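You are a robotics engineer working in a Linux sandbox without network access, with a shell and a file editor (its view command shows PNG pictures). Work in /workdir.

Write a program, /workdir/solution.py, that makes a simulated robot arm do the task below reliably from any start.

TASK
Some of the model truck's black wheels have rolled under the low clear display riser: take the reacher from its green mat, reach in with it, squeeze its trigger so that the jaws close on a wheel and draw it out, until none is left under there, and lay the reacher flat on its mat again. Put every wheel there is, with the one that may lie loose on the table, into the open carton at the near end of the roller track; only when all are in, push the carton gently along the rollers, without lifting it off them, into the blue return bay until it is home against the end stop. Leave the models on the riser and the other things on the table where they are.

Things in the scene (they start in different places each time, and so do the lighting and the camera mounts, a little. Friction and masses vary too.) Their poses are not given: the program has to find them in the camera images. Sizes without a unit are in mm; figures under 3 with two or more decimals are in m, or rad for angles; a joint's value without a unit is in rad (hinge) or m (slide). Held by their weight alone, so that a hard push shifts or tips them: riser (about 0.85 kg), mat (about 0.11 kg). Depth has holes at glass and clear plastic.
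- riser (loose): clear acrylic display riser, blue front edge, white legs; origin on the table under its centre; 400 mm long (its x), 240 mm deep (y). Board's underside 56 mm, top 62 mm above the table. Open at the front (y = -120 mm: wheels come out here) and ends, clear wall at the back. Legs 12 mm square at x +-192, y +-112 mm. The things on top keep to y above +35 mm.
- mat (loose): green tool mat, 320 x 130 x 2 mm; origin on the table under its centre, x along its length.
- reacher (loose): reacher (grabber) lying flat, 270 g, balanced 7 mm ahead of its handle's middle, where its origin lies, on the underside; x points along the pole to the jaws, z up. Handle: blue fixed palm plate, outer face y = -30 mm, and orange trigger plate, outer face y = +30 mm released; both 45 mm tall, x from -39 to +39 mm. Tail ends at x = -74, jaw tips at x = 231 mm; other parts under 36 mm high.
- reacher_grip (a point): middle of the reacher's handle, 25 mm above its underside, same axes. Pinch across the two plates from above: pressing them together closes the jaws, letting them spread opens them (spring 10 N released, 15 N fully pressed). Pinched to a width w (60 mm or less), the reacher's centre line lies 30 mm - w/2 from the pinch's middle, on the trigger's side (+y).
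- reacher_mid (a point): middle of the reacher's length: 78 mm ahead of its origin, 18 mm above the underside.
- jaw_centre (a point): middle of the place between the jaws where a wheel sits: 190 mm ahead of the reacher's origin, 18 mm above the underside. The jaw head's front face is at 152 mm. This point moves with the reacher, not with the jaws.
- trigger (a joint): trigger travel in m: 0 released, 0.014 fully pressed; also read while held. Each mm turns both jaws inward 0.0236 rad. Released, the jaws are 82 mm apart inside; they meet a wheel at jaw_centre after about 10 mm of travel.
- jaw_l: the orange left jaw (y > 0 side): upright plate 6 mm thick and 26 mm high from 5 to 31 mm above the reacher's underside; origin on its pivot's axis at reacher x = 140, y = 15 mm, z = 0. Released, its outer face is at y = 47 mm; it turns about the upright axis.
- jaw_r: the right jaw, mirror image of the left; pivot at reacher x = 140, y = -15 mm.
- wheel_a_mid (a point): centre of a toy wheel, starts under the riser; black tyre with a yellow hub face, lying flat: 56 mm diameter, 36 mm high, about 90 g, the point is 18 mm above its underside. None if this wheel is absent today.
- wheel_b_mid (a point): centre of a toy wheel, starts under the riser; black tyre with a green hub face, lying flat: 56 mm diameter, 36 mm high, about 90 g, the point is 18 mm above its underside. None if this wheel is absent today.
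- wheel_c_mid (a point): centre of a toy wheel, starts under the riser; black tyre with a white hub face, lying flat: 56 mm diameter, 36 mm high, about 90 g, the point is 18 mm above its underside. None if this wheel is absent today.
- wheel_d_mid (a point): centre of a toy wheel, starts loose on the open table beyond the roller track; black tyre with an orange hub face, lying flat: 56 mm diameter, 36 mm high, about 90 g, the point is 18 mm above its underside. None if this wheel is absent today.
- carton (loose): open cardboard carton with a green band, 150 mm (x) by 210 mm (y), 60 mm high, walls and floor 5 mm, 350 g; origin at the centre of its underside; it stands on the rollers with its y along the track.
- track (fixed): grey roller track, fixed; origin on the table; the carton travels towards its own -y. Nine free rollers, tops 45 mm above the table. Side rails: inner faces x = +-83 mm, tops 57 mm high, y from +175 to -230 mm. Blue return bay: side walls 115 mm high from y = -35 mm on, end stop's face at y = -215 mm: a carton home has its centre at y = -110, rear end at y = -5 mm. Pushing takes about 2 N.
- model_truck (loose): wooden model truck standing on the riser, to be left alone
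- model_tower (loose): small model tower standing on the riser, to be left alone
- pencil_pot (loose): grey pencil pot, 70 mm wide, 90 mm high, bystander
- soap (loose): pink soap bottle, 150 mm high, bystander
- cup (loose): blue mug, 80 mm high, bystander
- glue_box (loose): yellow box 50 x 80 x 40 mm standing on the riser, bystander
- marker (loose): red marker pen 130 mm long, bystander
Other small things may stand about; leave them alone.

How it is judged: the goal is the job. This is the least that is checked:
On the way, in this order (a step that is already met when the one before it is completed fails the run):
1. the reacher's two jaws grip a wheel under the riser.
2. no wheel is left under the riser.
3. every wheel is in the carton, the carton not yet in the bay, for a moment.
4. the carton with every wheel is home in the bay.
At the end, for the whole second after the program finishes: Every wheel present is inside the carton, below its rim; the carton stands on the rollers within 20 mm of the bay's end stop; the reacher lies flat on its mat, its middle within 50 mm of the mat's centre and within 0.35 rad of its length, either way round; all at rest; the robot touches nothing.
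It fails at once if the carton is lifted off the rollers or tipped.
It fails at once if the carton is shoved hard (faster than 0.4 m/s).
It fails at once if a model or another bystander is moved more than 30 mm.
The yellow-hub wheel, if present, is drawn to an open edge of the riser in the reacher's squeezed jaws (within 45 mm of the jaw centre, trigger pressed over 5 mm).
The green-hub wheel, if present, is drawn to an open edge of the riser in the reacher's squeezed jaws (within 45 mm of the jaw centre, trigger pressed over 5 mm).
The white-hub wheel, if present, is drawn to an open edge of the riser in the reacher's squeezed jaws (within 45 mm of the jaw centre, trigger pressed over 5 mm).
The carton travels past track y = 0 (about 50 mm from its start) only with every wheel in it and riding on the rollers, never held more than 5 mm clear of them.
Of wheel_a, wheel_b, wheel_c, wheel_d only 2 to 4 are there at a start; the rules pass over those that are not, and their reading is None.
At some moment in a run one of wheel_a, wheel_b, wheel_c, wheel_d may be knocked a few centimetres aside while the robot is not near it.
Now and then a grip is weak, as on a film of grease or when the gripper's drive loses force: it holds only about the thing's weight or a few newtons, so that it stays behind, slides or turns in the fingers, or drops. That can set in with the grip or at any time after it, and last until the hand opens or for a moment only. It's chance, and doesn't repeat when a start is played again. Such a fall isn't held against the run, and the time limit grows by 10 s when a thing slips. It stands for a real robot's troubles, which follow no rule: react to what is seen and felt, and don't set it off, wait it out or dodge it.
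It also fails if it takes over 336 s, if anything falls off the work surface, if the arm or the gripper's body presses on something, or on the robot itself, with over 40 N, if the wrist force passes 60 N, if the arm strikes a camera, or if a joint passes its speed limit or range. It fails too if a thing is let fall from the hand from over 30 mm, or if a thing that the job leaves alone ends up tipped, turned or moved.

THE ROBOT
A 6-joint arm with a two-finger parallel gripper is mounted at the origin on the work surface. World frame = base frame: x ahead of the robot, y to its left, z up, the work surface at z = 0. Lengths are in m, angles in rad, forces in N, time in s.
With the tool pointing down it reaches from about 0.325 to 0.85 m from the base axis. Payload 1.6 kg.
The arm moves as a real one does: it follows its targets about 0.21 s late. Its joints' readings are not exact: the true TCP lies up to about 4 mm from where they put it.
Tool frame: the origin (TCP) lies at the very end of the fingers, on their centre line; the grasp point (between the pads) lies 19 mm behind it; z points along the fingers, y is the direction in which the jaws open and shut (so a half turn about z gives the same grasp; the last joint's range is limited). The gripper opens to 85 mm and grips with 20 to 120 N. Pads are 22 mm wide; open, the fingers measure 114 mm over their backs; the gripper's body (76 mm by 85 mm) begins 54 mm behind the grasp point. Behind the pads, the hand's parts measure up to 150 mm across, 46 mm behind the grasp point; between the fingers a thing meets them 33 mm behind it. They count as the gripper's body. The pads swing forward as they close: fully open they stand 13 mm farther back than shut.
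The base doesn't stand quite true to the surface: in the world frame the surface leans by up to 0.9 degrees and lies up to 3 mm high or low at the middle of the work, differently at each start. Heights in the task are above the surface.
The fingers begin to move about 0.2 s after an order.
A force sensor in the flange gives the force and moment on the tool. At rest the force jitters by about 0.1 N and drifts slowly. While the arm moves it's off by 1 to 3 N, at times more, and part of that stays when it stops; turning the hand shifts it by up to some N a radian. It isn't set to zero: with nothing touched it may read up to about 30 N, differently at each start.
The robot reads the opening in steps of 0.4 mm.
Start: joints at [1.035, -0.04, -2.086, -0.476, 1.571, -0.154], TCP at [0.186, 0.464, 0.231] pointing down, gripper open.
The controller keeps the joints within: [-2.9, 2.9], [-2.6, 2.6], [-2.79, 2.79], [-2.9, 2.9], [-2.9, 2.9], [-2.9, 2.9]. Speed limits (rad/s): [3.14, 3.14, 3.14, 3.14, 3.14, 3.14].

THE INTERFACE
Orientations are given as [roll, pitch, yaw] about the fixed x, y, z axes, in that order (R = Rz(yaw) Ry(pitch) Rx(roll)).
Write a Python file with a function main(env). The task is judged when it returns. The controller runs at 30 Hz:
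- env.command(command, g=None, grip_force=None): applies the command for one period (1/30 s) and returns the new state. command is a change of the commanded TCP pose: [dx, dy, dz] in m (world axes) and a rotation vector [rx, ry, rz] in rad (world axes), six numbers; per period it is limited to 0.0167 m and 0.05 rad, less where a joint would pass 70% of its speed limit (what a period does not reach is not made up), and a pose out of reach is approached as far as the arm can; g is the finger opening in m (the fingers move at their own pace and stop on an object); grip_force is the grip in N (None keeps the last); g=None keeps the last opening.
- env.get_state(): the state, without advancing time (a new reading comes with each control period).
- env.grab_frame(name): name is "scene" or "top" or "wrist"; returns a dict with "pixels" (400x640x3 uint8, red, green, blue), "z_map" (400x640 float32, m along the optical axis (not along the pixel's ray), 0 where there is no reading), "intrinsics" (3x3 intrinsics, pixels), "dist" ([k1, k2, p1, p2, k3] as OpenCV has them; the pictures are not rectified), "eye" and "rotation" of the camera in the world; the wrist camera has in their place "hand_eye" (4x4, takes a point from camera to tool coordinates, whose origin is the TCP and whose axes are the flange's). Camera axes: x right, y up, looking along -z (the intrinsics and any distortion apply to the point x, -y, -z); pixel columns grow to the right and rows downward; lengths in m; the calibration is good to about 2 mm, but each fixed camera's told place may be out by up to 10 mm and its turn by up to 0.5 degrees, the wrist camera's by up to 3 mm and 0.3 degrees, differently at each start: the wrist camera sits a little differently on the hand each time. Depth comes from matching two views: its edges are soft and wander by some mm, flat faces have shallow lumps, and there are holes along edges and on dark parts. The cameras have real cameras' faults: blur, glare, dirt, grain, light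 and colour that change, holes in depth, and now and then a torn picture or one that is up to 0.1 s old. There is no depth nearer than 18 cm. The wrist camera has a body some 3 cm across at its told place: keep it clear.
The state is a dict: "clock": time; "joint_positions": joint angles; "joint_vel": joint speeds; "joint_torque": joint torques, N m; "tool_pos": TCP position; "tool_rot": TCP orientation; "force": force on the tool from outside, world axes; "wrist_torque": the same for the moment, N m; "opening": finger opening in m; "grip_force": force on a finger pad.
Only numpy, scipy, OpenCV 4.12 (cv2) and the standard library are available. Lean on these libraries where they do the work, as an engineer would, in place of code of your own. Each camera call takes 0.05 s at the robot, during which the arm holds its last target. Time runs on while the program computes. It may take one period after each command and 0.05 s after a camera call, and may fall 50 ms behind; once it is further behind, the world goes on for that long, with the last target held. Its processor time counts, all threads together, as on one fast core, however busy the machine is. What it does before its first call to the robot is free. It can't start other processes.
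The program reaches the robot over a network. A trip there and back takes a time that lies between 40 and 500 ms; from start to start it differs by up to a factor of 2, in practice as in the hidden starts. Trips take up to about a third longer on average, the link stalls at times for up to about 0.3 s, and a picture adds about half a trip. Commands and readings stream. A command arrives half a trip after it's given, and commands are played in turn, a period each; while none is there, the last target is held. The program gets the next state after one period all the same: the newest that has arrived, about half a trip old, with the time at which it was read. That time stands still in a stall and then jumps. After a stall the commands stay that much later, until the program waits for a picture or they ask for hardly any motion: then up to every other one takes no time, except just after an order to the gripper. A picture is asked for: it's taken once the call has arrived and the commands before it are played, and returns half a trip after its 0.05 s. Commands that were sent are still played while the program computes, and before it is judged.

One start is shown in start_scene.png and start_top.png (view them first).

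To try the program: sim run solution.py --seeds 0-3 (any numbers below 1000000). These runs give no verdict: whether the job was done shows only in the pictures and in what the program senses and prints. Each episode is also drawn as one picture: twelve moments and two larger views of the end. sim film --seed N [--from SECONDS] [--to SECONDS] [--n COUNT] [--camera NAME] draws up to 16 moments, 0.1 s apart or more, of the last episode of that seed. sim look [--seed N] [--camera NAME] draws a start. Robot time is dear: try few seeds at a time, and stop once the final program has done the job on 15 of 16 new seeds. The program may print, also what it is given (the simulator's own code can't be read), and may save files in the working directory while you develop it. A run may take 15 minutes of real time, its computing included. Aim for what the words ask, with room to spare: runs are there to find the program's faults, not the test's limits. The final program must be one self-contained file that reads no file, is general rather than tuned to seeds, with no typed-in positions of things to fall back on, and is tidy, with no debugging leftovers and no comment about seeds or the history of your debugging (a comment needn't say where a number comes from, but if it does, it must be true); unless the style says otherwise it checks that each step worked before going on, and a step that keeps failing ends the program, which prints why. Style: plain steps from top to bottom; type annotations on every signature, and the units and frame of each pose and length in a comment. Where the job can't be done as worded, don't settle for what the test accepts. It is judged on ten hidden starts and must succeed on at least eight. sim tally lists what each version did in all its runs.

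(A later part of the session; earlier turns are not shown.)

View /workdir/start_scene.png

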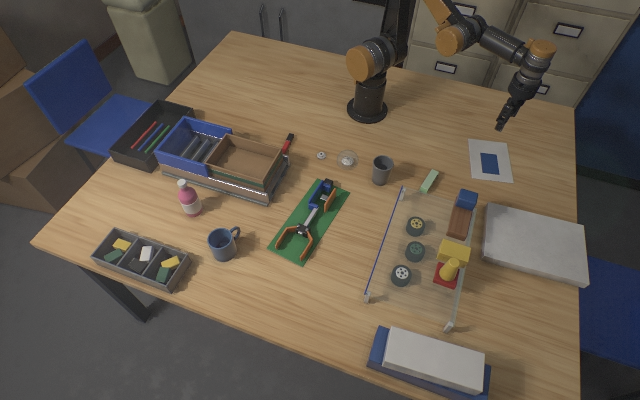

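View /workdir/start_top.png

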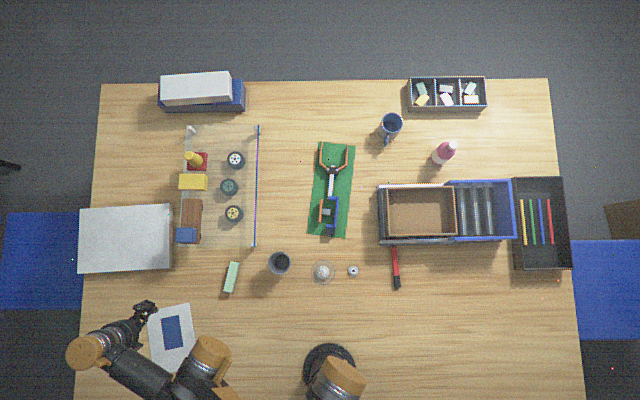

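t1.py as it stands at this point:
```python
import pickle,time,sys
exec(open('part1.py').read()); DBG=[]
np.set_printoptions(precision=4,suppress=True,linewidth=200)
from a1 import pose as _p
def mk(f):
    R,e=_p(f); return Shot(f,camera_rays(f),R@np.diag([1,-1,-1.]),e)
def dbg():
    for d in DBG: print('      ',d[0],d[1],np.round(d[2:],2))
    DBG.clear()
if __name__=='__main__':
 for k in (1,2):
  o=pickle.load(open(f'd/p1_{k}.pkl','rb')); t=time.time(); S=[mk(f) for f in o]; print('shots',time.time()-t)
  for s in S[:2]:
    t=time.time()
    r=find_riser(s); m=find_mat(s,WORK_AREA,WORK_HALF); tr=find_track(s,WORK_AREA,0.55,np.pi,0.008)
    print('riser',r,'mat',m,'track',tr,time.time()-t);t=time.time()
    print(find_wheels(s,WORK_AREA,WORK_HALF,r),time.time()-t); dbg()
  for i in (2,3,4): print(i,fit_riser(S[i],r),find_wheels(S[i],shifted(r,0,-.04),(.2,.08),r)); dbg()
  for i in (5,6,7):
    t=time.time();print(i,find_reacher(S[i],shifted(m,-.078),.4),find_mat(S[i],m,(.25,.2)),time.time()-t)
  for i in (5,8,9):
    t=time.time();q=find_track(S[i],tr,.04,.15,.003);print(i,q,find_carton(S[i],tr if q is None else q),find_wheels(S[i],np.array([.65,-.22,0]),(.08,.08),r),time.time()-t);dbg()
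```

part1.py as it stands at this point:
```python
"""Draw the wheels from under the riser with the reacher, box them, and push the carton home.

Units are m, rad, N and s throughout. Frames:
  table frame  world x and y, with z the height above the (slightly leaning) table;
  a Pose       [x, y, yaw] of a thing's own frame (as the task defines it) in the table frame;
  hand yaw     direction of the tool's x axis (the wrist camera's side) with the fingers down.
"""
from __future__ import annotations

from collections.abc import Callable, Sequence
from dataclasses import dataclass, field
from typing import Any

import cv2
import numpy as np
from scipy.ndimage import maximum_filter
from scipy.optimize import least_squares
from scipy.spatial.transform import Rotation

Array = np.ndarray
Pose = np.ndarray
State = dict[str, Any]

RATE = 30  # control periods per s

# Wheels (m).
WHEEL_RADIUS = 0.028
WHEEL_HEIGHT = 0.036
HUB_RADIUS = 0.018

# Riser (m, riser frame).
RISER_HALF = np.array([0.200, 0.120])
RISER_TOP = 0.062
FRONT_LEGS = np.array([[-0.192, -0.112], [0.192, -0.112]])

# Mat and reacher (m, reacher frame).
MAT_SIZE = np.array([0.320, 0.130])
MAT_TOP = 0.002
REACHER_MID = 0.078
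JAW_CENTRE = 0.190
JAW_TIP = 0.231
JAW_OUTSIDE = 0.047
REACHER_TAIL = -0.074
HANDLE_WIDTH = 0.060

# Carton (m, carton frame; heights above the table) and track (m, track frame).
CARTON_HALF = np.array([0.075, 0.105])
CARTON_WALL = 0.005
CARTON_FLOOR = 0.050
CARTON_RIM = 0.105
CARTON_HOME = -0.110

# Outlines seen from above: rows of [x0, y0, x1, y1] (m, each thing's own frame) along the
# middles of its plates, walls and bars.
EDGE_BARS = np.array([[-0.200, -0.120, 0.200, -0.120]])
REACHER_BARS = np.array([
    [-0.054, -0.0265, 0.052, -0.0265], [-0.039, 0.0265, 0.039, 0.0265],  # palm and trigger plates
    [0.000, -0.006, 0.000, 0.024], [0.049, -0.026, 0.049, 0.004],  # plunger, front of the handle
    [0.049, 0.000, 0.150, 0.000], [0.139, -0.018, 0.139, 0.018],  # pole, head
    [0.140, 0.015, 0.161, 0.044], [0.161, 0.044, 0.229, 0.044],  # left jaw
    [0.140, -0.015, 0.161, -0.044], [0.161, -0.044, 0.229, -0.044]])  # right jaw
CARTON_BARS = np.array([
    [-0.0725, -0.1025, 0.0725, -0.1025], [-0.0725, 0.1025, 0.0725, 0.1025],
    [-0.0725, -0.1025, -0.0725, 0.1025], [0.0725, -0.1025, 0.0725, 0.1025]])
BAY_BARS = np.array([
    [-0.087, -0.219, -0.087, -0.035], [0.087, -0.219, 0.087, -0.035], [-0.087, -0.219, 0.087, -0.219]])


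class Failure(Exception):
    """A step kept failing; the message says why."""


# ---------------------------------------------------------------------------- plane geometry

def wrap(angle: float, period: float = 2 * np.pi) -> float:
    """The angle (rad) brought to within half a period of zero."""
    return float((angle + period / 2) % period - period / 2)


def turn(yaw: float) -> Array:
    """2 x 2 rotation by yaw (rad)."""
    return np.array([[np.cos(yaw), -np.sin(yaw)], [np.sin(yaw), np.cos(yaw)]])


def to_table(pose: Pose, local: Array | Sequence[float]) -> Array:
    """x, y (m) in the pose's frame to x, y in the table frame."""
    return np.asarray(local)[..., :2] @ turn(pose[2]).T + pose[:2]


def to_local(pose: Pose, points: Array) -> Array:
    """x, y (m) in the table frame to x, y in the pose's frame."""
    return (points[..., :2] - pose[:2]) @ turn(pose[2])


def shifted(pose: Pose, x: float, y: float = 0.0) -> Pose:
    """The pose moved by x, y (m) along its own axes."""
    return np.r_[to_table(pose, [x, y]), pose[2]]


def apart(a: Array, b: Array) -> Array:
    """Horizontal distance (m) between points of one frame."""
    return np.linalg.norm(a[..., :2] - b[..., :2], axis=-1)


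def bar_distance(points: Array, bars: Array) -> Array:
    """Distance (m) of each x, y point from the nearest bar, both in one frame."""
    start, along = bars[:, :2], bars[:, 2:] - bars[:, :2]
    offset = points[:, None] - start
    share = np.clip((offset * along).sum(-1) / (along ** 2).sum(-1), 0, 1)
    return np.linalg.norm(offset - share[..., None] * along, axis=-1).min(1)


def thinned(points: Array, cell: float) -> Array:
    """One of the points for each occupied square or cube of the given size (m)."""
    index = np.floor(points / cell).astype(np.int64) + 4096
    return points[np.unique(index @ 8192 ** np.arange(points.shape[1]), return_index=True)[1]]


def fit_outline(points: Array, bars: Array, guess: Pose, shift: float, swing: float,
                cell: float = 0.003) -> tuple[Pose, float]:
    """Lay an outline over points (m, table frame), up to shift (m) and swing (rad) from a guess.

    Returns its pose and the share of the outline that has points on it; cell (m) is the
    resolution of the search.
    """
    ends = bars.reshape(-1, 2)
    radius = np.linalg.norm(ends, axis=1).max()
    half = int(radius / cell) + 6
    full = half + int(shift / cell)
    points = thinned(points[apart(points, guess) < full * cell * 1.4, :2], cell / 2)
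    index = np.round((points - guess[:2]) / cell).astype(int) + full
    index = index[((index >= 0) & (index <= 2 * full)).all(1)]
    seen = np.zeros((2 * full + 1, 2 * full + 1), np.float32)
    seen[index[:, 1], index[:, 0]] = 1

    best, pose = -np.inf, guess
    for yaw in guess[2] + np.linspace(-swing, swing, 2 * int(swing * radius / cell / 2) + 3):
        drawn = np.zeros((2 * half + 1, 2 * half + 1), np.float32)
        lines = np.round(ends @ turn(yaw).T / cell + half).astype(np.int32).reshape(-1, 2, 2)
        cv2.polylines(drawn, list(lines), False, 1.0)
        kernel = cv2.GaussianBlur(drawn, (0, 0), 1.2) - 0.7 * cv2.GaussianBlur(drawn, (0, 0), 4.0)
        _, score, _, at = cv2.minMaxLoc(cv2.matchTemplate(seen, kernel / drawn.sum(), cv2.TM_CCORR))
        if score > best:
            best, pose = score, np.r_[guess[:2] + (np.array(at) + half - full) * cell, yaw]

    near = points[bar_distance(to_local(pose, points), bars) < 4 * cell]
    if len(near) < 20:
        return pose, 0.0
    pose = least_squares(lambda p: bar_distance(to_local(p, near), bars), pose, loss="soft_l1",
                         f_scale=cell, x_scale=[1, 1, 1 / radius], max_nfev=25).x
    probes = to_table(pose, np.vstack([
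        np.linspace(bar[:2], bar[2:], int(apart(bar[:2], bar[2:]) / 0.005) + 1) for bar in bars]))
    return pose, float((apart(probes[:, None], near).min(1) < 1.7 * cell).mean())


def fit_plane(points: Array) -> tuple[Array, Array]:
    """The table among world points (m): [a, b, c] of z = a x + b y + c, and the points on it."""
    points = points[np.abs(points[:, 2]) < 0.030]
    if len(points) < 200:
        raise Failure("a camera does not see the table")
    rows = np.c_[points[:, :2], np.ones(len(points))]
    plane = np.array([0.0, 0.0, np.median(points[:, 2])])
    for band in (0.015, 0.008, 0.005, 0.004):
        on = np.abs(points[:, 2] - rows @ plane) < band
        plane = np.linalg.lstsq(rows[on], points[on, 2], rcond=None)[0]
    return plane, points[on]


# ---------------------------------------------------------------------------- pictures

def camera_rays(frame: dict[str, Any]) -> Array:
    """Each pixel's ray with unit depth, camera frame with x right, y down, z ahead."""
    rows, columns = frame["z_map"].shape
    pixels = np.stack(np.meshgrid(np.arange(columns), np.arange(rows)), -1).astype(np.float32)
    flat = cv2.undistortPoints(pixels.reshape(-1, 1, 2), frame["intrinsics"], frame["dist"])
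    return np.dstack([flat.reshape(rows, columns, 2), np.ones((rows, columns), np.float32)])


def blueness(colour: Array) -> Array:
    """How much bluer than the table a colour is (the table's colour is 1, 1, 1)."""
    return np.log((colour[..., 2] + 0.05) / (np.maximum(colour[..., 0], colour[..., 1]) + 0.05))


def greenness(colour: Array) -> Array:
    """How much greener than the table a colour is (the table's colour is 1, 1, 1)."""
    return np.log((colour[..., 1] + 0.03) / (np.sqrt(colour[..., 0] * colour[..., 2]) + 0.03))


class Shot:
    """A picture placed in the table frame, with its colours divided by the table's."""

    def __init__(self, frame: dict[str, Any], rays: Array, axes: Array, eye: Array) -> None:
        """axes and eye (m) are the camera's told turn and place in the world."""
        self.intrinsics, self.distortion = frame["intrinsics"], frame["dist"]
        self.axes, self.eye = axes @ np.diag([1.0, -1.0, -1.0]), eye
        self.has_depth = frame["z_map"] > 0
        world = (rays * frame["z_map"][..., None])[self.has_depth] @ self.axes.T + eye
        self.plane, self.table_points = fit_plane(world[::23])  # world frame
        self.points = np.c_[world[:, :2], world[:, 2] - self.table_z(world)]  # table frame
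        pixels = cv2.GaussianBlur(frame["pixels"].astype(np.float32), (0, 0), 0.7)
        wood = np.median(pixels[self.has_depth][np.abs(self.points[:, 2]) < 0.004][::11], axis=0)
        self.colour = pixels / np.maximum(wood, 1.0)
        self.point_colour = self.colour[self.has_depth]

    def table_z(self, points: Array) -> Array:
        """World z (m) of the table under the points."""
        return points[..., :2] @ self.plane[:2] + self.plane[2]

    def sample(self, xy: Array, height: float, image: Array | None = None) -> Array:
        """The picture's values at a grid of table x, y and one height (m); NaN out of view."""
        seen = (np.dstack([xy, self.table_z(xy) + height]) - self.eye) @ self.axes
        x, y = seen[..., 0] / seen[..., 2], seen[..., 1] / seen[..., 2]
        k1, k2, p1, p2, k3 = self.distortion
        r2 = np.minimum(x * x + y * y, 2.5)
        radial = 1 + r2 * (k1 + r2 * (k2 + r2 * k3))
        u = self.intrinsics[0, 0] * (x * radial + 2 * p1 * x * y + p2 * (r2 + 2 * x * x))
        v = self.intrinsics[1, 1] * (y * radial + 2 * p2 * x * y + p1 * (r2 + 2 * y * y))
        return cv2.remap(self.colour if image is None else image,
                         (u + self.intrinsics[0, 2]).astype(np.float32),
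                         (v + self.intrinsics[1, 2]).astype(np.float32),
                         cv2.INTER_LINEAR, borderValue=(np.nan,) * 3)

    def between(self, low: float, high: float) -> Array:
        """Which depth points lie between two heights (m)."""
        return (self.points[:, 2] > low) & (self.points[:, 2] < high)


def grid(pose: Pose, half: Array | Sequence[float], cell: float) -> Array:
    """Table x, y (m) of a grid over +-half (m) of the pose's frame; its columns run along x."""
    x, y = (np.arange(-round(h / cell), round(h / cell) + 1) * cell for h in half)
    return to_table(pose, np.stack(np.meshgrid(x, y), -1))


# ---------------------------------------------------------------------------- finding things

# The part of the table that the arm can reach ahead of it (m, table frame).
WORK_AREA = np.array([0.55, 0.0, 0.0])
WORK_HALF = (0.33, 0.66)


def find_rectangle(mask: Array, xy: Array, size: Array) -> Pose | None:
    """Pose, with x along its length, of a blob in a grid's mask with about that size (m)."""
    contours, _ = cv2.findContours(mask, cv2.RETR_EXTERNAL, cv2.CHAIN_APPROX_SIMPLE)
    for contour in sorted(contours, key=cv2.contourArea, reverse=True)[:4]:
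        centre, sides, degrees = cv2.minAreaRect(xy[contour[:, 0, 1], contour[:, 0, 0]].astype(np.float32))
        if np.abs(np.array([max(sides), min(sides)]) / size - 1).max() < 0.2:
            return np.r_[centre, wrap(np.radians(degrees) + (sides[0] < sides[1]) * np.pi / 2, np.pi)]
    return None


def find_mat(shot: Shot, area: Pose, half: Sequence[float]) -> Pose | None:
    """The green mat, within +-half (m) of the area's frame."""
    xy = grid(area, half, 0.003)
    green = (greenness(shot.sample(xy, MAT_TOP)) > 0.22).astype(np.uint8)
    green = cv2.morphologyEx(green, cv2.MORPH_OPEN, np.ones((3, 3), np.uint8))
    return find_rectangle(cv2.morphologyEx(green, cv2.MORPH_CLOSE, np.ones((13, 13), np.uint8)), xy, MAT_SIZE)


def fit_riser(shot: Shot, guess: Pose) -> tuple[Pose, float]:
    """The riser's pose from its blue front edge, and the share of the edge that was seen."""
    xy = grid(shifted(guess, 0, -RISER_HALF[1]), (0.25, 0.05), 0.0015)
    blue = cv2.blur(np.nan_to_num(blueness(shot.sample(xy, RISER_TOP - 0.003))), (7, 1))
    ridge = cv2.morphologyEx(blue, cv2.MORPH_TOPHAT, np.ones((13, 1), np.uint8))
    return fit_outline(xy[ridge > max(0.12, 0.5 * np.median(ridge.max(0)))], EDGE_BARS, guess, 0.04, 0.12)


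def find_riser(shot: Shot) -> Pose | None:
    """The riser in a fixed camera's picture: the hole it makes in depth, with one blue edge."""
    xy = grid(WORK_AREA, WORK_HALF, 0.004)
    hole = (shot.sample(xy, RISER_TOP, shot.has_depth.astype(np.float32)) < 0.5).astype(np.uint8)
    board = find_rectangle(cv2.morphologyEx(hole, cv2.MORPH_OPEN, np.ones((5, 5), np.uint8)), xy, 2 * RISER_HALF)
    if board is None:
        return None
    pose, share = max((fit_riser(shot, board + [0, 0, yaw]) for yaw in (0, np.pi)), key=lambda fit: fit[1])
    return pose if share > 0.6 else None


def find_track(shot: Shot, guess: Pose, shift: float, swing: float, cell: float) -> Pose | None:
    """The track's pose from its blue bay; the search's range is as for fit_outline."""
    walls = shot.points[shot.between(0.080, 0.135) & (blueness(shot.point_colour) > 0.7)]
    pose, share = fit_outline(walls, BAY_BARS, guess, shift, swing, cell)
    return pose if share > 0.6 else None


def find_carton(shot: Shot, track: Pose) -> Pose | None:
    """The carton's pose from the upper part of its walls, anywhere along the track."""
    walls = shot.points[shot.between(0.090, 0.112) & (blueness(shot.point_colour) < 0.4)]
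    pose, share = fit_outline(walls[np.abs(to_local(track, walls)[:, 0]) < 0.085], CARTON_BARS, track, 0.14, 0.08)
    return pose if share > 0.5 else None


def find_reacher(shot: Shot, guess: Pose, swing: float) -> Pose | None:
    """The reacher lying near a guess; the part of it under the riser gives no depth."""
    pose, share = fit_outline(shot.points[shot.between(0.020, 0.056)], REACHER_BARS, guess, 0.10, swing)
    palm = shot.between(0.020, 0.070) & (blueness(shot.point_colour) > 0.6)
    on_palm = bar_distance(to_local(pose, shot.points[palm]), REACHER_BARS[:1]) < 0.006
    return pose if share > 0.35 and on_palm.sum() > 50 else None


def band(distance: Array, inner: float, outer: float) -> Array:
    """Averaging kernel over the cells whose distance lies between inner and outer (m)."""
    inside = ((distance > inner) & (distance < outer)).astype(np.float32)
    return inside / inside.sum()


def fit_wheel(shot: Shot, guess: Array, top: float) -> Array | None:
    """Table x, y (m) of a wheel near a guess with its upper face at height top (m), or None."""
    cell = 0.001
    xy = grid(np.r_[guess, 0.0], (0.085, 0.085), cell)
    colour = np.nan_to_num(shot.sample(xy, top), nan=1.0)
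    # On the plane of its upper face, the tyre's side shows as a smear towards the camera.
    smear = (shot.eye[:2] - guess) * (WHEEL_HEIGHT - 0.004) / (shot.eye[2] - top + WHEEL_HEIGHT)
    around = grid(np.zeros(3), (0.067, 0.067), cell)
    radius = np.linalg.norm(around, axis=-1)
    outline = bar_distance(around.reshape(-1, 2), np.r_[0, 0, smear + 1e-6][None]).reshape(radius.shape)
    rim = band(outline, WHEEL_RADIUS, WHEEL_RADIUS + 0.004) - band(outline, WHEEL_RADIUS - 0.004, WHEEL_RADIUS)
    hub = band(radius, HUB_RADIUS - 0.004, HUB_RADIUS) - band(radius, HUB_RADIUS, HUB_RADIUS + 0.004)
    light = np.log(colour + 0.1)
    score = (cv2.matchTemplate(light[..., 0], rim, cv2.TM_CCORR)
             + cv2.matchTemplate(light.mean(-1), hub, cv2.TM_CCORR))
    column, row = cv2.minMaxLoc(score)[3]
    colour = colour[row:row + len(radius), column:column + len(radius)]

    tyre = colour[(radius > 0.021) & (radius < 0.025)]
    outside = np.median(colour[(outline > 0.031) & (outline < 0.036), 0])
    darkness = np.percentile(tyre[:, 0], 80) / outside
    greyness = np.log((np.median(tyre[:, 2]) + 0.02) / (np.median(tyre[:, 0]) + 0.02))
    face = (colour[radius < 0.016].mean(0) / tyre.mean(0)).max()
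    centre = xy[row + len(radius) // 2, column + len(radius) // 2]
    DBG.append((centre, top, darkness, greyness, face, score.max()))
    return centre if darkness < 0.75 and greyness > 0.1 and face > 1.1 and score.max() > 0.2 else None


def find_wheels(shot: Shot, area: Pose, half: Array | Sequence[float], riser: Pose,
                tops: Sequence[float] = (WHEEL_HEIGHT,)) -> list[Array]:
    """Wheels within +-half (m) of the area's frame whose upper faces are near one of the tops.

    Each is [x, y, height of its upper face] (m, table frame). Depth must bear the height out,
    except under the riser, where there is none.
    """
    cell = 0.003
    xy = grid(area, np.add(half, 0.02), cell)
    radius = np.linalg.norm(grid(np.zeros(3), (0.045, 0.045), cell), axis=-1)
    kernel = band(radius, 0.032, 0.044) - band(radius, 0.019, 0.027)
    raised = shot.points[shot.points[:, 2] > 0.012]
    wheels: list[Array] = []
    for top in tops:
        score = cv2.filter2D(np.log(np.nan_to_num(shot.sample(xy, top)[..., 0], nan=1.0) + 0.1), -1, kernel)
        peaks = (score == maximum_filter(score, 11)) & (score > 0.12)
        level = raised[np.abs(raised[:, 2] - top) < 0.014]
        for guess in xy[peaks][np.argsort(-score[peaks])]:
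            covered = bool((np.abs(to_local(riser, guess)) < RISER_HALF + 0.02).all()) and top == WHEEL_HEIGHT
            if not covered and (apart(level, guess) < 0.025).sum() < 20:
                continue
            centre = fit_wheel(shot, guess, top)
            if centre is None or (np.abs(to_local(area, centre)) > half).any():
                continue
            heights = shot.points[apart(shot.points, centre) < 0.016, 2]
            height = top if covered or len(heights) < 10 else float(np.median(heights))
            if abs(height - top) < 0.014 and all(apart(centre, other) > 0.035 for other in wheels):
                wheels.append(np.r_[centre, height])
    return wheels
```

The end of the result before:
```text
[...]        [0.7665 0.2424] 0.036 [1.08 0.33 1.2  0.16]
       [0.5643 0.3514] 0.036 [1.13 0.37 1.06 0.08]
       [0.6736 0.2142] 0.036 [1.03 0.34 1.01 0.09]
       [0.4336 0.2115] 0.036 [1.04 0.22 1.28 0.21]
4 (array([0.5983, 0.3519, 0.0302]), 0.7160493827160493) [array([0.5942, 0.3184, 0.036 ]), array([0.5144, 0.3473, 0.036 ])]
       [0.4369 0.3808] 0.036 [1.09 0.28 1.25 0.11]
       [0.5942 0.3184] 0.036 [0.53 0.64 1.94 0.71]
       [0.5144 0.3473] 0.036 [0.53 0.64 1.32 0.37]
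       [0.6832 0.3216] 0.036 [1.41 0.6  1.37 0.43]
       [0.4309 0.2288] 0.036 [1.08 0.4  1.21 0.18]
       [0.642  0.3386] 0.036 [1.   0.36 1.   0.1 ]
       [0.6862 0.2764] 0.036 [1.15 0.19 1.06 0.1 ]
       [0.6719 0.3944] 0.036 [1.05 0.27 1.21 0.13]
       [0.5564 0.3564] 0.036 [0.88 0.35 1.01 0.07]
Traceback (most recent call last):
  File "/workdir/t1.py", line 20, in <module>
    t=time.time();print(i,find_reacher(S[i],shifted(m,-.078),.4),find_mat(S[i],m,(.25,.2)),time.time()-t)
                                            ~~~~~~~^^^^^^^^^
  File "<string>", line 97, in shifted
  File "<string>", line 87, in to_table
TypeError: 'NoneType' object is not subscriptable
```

```bash
cd /workdir; cat > t2.py <<'E'
from t1 import *
rows=[]
def cm(x,a,b): return cv2.applyColorMap(np.clip((x-a)/(b-a)*255,0,255).astype('uint8'),cv2.COLORMAP_TURBO)
for k in (1,2):
  o=pickle.load(open(f'd/p1_{k}.pkl','rb'))
  for i in (0,1,8):
    s=mk(o[i]); rows.append(np.hstack([cm(blueness(s.colour),-.5,1.5),cm(greenness(s.colour),-.3,.7)]))
    if i==1: print(find_mat(s,WORK_AREA,WORK_HALF),fit_outline(s.points[s.between(0.080, 0.135) & (blueness(s.point_colour) > 0.7)],BAY_BARS,WORK_AREA,.55,np.pi,.008))
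im=np.vstack(rows); bar=cm(np.tile(np.linspace(0,1,640),(20,2)),0,1)
cv2.imwrite('m.png',cv2.resize(np.vstack([im,bar]),None,fx=.75,fy=.75,interpolation=cv2.INTER_AREA))
E
python3 t2.py
```

View /workdir/m.png

```text
None (array([ 0.4743, -0.3458, -0.0408]), 0.45871559633027525)
[0.5811 0.0094 0.0588] (array([ 0.5962, -0.469 , -1.5785]), 0.5779816513761468)
```

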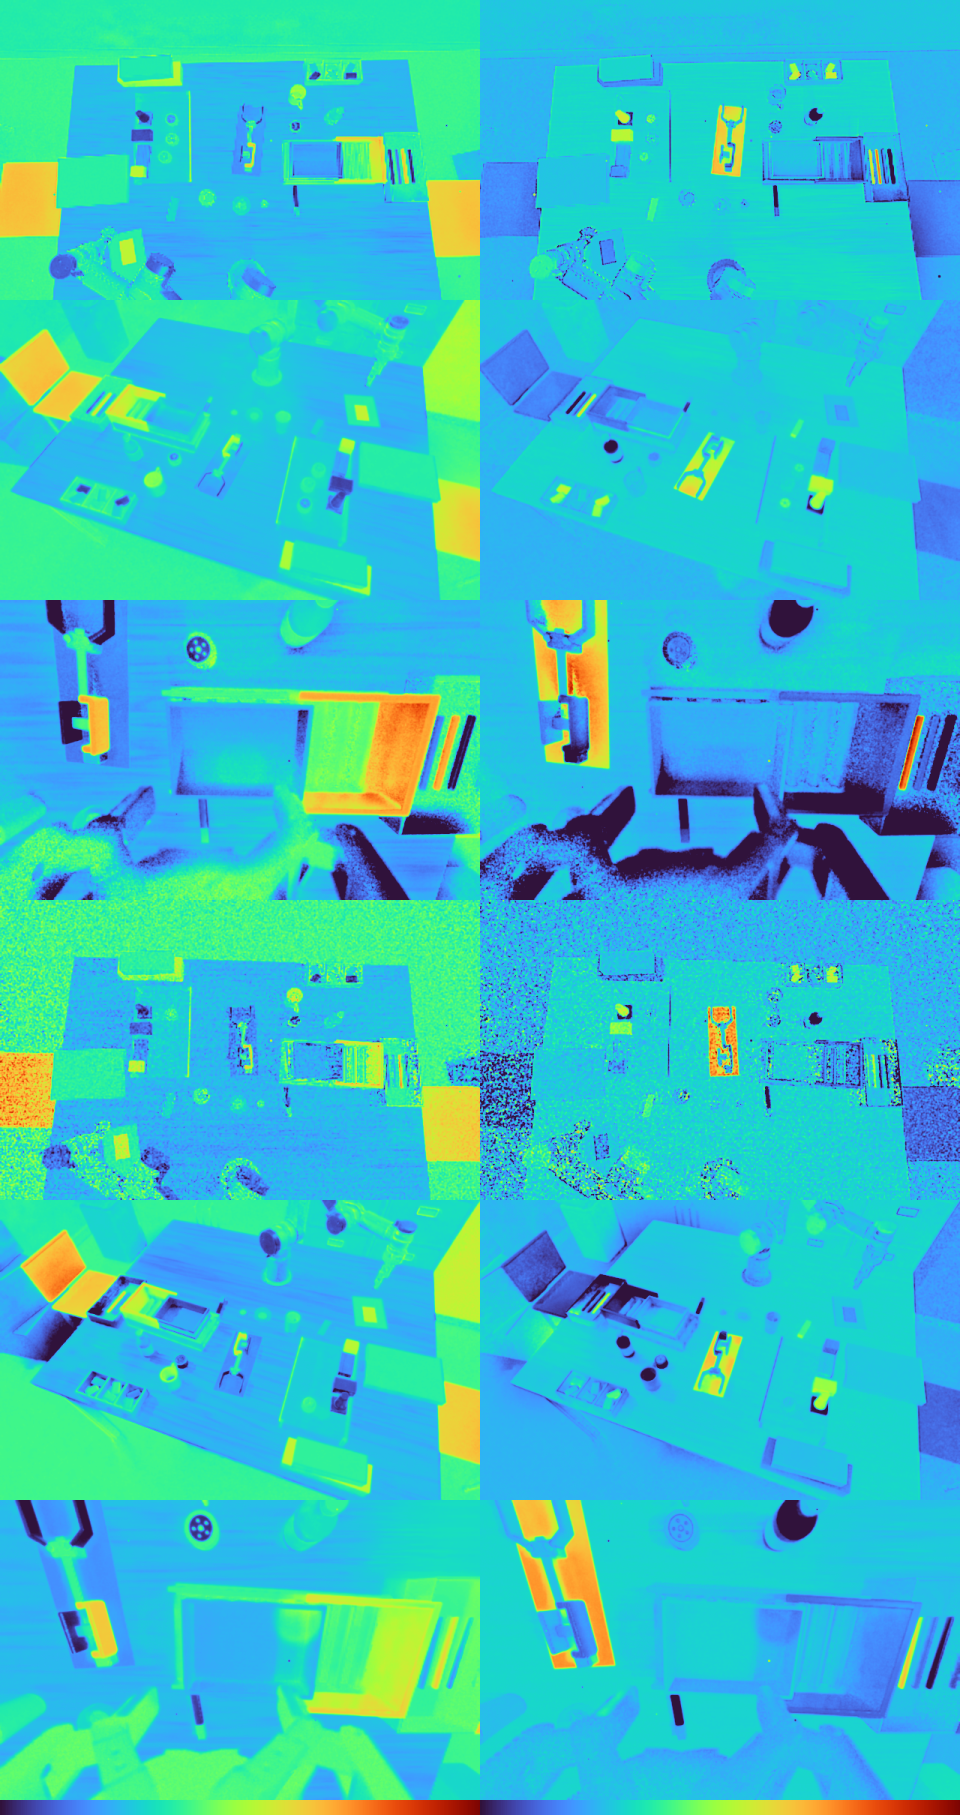

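```bash
cd /workdir; python3 - <<'E'
s=open('part1.py').read()
a=s.index('def find_mat'); b=s.index('def fit_riser')
s=s[:a]+'''def find_mat(shot: Shot, area: Pose, half: Sequence[float]) -> Pose | None:
    """The green mat, within +-half (m) of the area's frame."""
    xy = grid(area, half, 0.003)
    green = cv2.blur(np.nan_to_num(greenness(shot.sample(xy, MAT_TOP))), (3, 3))
    mask = (green > max(0.1, 0.5 * np.percentile(green, 98.5))).astype(np.uint8)
    mask = cv2.morphologyEx(mask, cv2.MORPH_OPEN, np.ones((2, 2), np.uint8), anchor=(0, 0))
    return find_rectangle(cv2.morphologyEx(mask, cv2.MORPH_CLOSE, np.ones((17, 17), np.uint8)), xy, MAT_SIZE)


'''+s[b:]
s=s.replace("np.ones((2, 2), np.uint8), anchor=(0, 0))","np.ones((3, 3), np.uint8))")
a=s.index('def find_track'); b=s.index('def band')
s=s[:a]+'''def bar_blueness(shot: Shot, pose: Pose, bars: Array, height: float) -> float:
    """Typical blueness along an outline's bars at a height (m)."""
    xy = to_table(pose, np.linspace(bars[:, :2], bars[:, 2:], 20))
    return float(np.median(np.nan_to_num(blueness(shot.sample(xy, height)))))


def find_track(shot: Shot) -> Pose | None:
    """The track in a fixed camera's picture: the walls of the blue bay and of the carton behind it."""
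    carton = CARTON_BARS + [0, CARTON_START, 0, CARTON_START]
    both = np.vstack([BAY_BARS, carton])
    walls = shot.points[shot.between(0.075, 0.135)]
    pose, _ = fit_outline(walls, both, WORK_AREA, 0.55, np.pi, 0.008)
    other_way = shifted(pose, 0, both[:, 1].min() + both[:, 1].max()) + [0, 0, np.pi]
    for guess in (pose, other_way):
        pose, share = fit_outline(walls, both, guess, 0.03, 0.1, 0.008)
        contrast = bar_blueness(shot, pose, BAY_BARS, BAY_TOP - 0.01) - bar_blueness(shot, pose, carton, CARTON_RIM)
        if share > 0.6 and contrast > 0.15:
            return np.r_[pose[:2], wrap(pose[2])]
    return None


def fit_track_and_carton(shot: Shot, guess: Pose) -> tuple[Pose, Pose] | None:
    """Poses of the track (from its blue bay) and of the carton, from the upper parts of their walls."""
    high = shot.between(0.090, 0.125) & (np.abs(to_local(guess, shot.points)) < [0.125, 0.260]).all(1)
    if high.sum() < 200:
        return None
    walls, blue = shot.points[high], blueness(shot.point_colour[high])
    is_bay = blue > np.percentile(blue, [10, 90]).mean()
    track, bay_share = fit_outline(walls[is_bay], BAY_BARS, guess, 0.04, 0.15)
    carton, carton_share = fit_outline(walls[~is_bay], CARTON_BARS, track, 0.14, 0.08)
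    return (track, carton) if min(bay_share, carton_share) > 0.55 else None


def find_reacher(shot: Shot, guess: Pose, swing: float) -> Pose | None:
    """The reacher lying near a guess, turned up to swing (rad); under the riser it gives no depth."""
    pose, share = fit_outline(shot.points[shot.between(0.020, 0.056)], REACHER_BARS, guess, 0.10, swing)
    palm, trigger = (bar_blueness(shot, pose, REACHER_BARS[[i]], HANDLE_TOP) for i in (0, 1))
    return pose if share > 0.35 and palm - trigger > 0.3 else None


'''+s[b:]
s=s.replace("CARTON_HOME = -0.110\n","CARTON_START = 0.050\nCARTON_HOME = -0.110\nBAY_TOP = 0.115\n").replace("HANDLE_WIDTH = 0.060\n","HANDLE_WIDTH = 0.060\nHANDLE_TOP = 0.045\n")
a=s.index('def band'); b=s.index('def find_wheels')
s=s[:a]+'''def step_kernel(distance: Array, radius: float, width: float) -> Array:
    """Kernel for the mean just outside a radius (m) less the mean just inside, over a width (m)."""
    outside = ((distance >= radius) & (distance < radius + width)).astype(np.float32)
    inside = ((distance < radius) & (distance >= radius - width)).astype(np.float32)
    return outside / outside.sum() - inside / inside.sum()


def woodiness(colour: Array) -> Array:
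    """High on wood and cardboard, even in shade; low on a black tyre, even behind acrylic."""
    return 2 * np.log(colour[..., 0] + 0.1) - np.log(colour[..., 2] + 0.1)


def fit_wheel(shot: Shot, guess: Array, top: float) -> Array | None:
    """Table x, y (m) of a wheel near a guess with its upper face at height top (m), or None."""
    cell = 0.001
    xy = grid(np.r_[guess, 0.0], (0.082, 0.082), cell)
    colour = np.nan_to_num(shot.sample(xy, top), nan=1.0)
    # On the plane of its upper face, the tyre's side shows as a smear towards the camera.
    smear = (shot.eye[:2] - guess) * (WHEEL_HEIGHT - 0.004) / (shot.eye[2] - top + WHEEL_HEIGHT)
    around = grid(np.zeros(3), (0.064, 0.064), cell)
    radius = np.linalg.norm(around, axis=-1)
    outline = bar_distance(around.reshape(-1, 2), np.r_[0, 0, smear + 1e-6][None]).reshape(radius.shape)
    edges = [(woodiness(colour), step_kernel(outline, WHEEL_RADIUS, 0.005)),
             (np.log(colour[..., :2].max(-1) + 0.1), -step_kernel(radius, HUB_RADIUS, 0.005))]
    rim, hub = (cv2.matchTemplate(image, kernel, cv2.TM_CCORR) for image, kernel in edges)
    column, row = cv2.minMaxLoc(rim + 2 * hub)[3]

    # Both edges, the tyre's outline and the hub's, must show most of the way round.
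    sector = (np.arctan2(around[..., 1], around[..., 0]) % (2 * np.pi) * 12 / (2 * np.pi)).astype(int)
    steps = []
    for image, kernel in edges:
        patch = image[row:row + len(radius), column:column + len(radius)]
        light, dark = (ndimage.mean(patch[side], sector[side], range(12)) for side in (kernel > 0, kernel < 0))
        steps.append(np.percentile(light - dark, 25))
    centre = xy[row + len(radius) // 2, column + len(radius) // 2]
    DBG.append((centre, top, *steps))
    return centre if min(steps) > 0.03 and sum(steps) > 0.2 else None


'''+s[b:]
s=s.replace("kernel = band(radius, 0.032, 0.044) - band(radius, 0.019, 0.027)","kernel = step_kernel(radius, WHEEL_RADIUS, 0.010)")
s=s.replace("np.log(np.nan_to_num(shot.sample(xy, top)[..., 0], nan=1.0) + 0.1)","woodiness(np.nan_to_num(shot.sample(xy, top), nan=1.0))")
s=s.replace("from scipy.ndimage import maximum_filter","from scipy import ndimage").replace("== maximum_filter","== ndimage.maximum_filter")
open('part1.py','w').write(s)
s=open('t1.py').read()
s=s.replace("find_track(s,WORK_AREA,0.55,np.pi,0.008)","find_track(s)").replace("q=find_track(S[i],tr,.04,.15,.003);print(i,q,find_carton(S[i],tr if q is None else q),","print(i,fit_track_and_carton(S[i],tr),")
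s=s.replace("for d in DBG: print","for d in DBG:\n      if min(d[2:])>-0.0: print").replace("for s in S[:2]","for s in S[1::-1]")
open('t1.py','w').write(s)
E
OMP_NUM_THREADS=1 python3 t1.py
```

```text
shots 1.2415072917938232
riser [0.6032 0.3536 0.028 ] mat [ 0.5932 -0.0251 -0.1244] track [ 0.4824 -0.3482 -0.0083] 0.4122188091278076
[array([ 0.646, -0.232,  0.035]), array([0.518, 0.35 , 0.036]), array([0.598, 0.32 , 0.036]), array([0.688, 0.324, 0.036])] 0.8583569526672363
       [ 0.646 -0.232] 0.036 [0.3  0.33]
       [0.518 0.35 ] 0.036 [0.32 0.09]
       [0.598 0.32 ] 0.036 [0.26 0.24]
       [0.688 0.324] 0.036 [0.26 0.27]
       [0.313 0.308] 0.036 [0.02 0.04]
       [0.497 0.439] 0.036 [0.   0.01]
       [0.643 0.483] 0.036 [0.01 0.  ]
       [0.78  0.259] 0.036 [0.01 0.01]
       [ 0.622 -0.195] 0.036 [0. 0.]
riser [0.5931 0.3649 0.0261] mat [ 0.5806 -0.0108 -0.1308] track [ 0.4779 -0.3323 -0.034 ] 0.3331172466278076
[array([0.509, 0.36 , 0.036]), array([0.588, 0.331, 0.036]), array([ 0.634 , -0.216 ,  0.0379]), array([0.677, 0.334, 0.036])] 1.4557607173919678
       [0.509 0.36 ] 0.036 [0.27 0.13]
       [0.588 0.331] 0.036 [0.29 0.3 ]
       [ 0.634 -0.216] 0.036 [0.37 0.48]
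       [ 0.409 -0.586] 0.036 [0.01 0.01]
       [ 0.846 -0.357] 0.036 [0.09 0.03]
       [0.677 0.334] 0.036 [0.29 0.29]
       [ 0.751 -0.222] 0.036 [0.02 0.03]
       [0.453 0.033] 0.036 [0.01 0.  ]
       [ 0.712 -0.217] 0.036 [0.01 0.04]
       [ 0.474 -0.035] 0.036 [0.01 0.  ]
       [ 0.385 -0.171] 0.036 [0.01 0.  ]
       [0.416 0.263] 0.036 [0.01 0.  ]
       [0.257 0.324] 0.036 [0.02 0.08]
       [0.315 0.311] 0.036 [0.03 0.06]
       [0.756 0.49 ] 0.036 [0.01 0.01]
2 (array([0.6008, 0.3478, 0.0285]), 1.0) [array([0.5934, 0.314 , 0.036 ]), array([0.5146, 0.3439, 0.036 ]), array([0.6833, 0.3182, 0.036 ])]
       [0.5934 0.314 ] 0.036 [0.36 0.44]
       [0.5146 0.3439] 0.036 [0.3  0.19]
       [0.6833 0.3182] 0.036 [0.36 0.46]
       [0.6957 0.3611] 0.036 [0.01 0.01]
3 (array([0.6014, 0.3484, 0.0314]), 0.9012345679012346) [array([0.5934, 0.316 , 0.036 ]), array([0.5145, 0.345 , 0.036 ]), array([0.6833, 0.3192, 0.036 ])]
       [0.5934 0.316 ] 0.036 [0.27 0.48]
       [0.5145 0.345 ] 0.036 [0.3 0.2]
       [0.6833 0.3192] 0.036 [0.33 0.5 ]
       [0.638 0.314] 0.036 [0. 0.]
       [0.4398 0.2186] 0.036 [0.01 0.  ]
       [0.4404 0.2193] 0.036 [0.03 0.  ]
4 (array([0.5085, 0.349 , 0.0281]), 0.7160493827160493) [array([0.5944, 0.318 , 0.036 ]), array([0.5146, 0.348 , 0.036 ])]
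       [0.5944 0.318 ] 0.036 [0.34 0.49]
       [0.5146 0.348 ] 0.036 [0.36 0.19]
       [0.6703 0.362 ] 0.036 [0. 0.]
5 [ 0.5175 -0.0139 -0.1428] [ 0.5863 -0.0251 -0.1308] 0.25507164001464844
6 [ 0.5128 -0.013  -0.1415] None 0.21140789985656738
7 [ 0.5157 -0.0146 -0.1515] [ 0.5874 -0.0283 -0.1308] 0.21736383438110352
5 None [array([ 0.64  , -0.226 ,  0.0363])] 0.3066825866699219
       [ 0.64  -0.226] 0.036 [0.55 0.29]
       [ 0.64 -0.23] 0.036 [0.67 0.8 ]
       [ 0.727 -0.216] 0.036 [0.   0.01]
       [ 0.565 -0.183] 0.036 [0.05 0.11]
       [ 0.601 -0.207] 0.036 [0.04 0.01]
8 (array([ 0.4812, -0.341 , -0.0285]), array([ 0.4814, -0.2951, -0.0274])) [array([ 0.638 , -0.23  ,  0.0365])] 0.30283284187316895
       [ 0.638 -0.23 ] 0.036 [0.56 0.76]
9 None [array([ 0.641 , -0.231 ,  0.0364])] 0.24930715560913086
       [ 0.641 -0.231] 0.036 [0.36 0.53]
shots 1.1769018173217773
riser [0.6067 0.36   0.0176] mat [0.5805 0.0093 0.0565] track [ 0.4789 -0.3482 -0.0636] 0.43940091133117676
[array([0.688, 0.331, 0.036]), array([ 0.672 , -0.221 ,  0.0362])] 0.6846718788146973
       [0.688 0.331] 0.036 [0.35 0.36]
       [ 0.533 -0.175] 0.036 [0.04 0.06]
       [ 0.672 -0.221] 0.036 [0.09 0.32]
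       [0.283 0.322] 0.036 [0.02 0.05]
       [0.637 0.486] 0.036 [0.   0.02]
riser [0.6166 0.3508 0.0188] mat [0.5905 0.0005 0.0571] track [ 0.4911 -0.3557 -0.0566] 0.39716649055480957
[array([ 0.681 , -0.229 ,  0.0331]), array([0.698, 0.322, 0.036])] 1.8535680770874023
       [0.466 0.458] 0.036 [0.49 0.  ]
       [ 0.681 -0.229] 0.036 [0.29 0.41]
       [0.698 0.322] 0.036 [0.26 0.36]
       [ 0.862 -0.371] 0.036 [0.02 0.02]
       [ 0.424 -0.57 ] 0.036 [0.09 0.02]
       [ 0.555 -0.226] 0.036 [0.   0.01]
       [ 0.72  -0.209] 0.036 [0.01 0.04]
       [ 0.671 -0.377] 0.036 [0.04 0.  ]
       [0.333 0.301] 0.036 [0.03 0.1 ]
       [ 0.458 -0.568] 0.036 [0.03 0.03]
       [0.272 0.313] 0.036 [0.02 0.16]
2 (array([0.608 , 0.3451, 0.0163]), 1.0) [array([0.6902, 0.3171, 0.036 ])]
       [0.6902 0.3171] 0.036 [0.37 0.44]
       [0.8135 0.2986] 0.036 [0.   0.02]
3 (array([0.6076, 0.3455, 0.0182]), 0.8888888888888888) [array([0.6902, 0.3171, 0.036 ])]
       [0.6902 0.3171] 0.036 [0.35 0.49]
4 (array([0.5559, 0.3455, 0.014 ]), 0.7160493827160493) []
5 [ 0.503  -0.0144  0.0998] [ 0.5787 -0.0032  0.0571] 0.294419527053833
6 [ 0.5011 -0.0139  0.1026] None 0.3451347351074219
7 [ 0.5051 -0.0127  0.0912] [ 0.5787 -0.0032  0.0571] 0.31096839904785156
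5 None [array([ 0.728, -0.242,  0.024]), array([ 0.669 , -0.229 ,  0.0362])] 0.39568018913269043
       [ 0.728 -0.242] 0.036 [0.19 0.3 ]
       [ 0.669 -0.229] 0.036 [0.27 0.11]
       [ 0.558 -0.205] 0.036 [0.   0.01]
8 (array([ 0.4793, -0.3471, -0.0632]), array([ 0.4816, -0.3145, -0.053 ])) [array([ 0.669 , -0.234 ,  0.0364])] 0.5479307174682617
       [ 0.669 -0.234] 0.036 [0.5  0.68]
9 None [array([ 0.669 , -0.23  ,  0.0365])] 0.331998348236084
       [ 0.669 -0.23 ] 0.036 [0.36 0.44]
```

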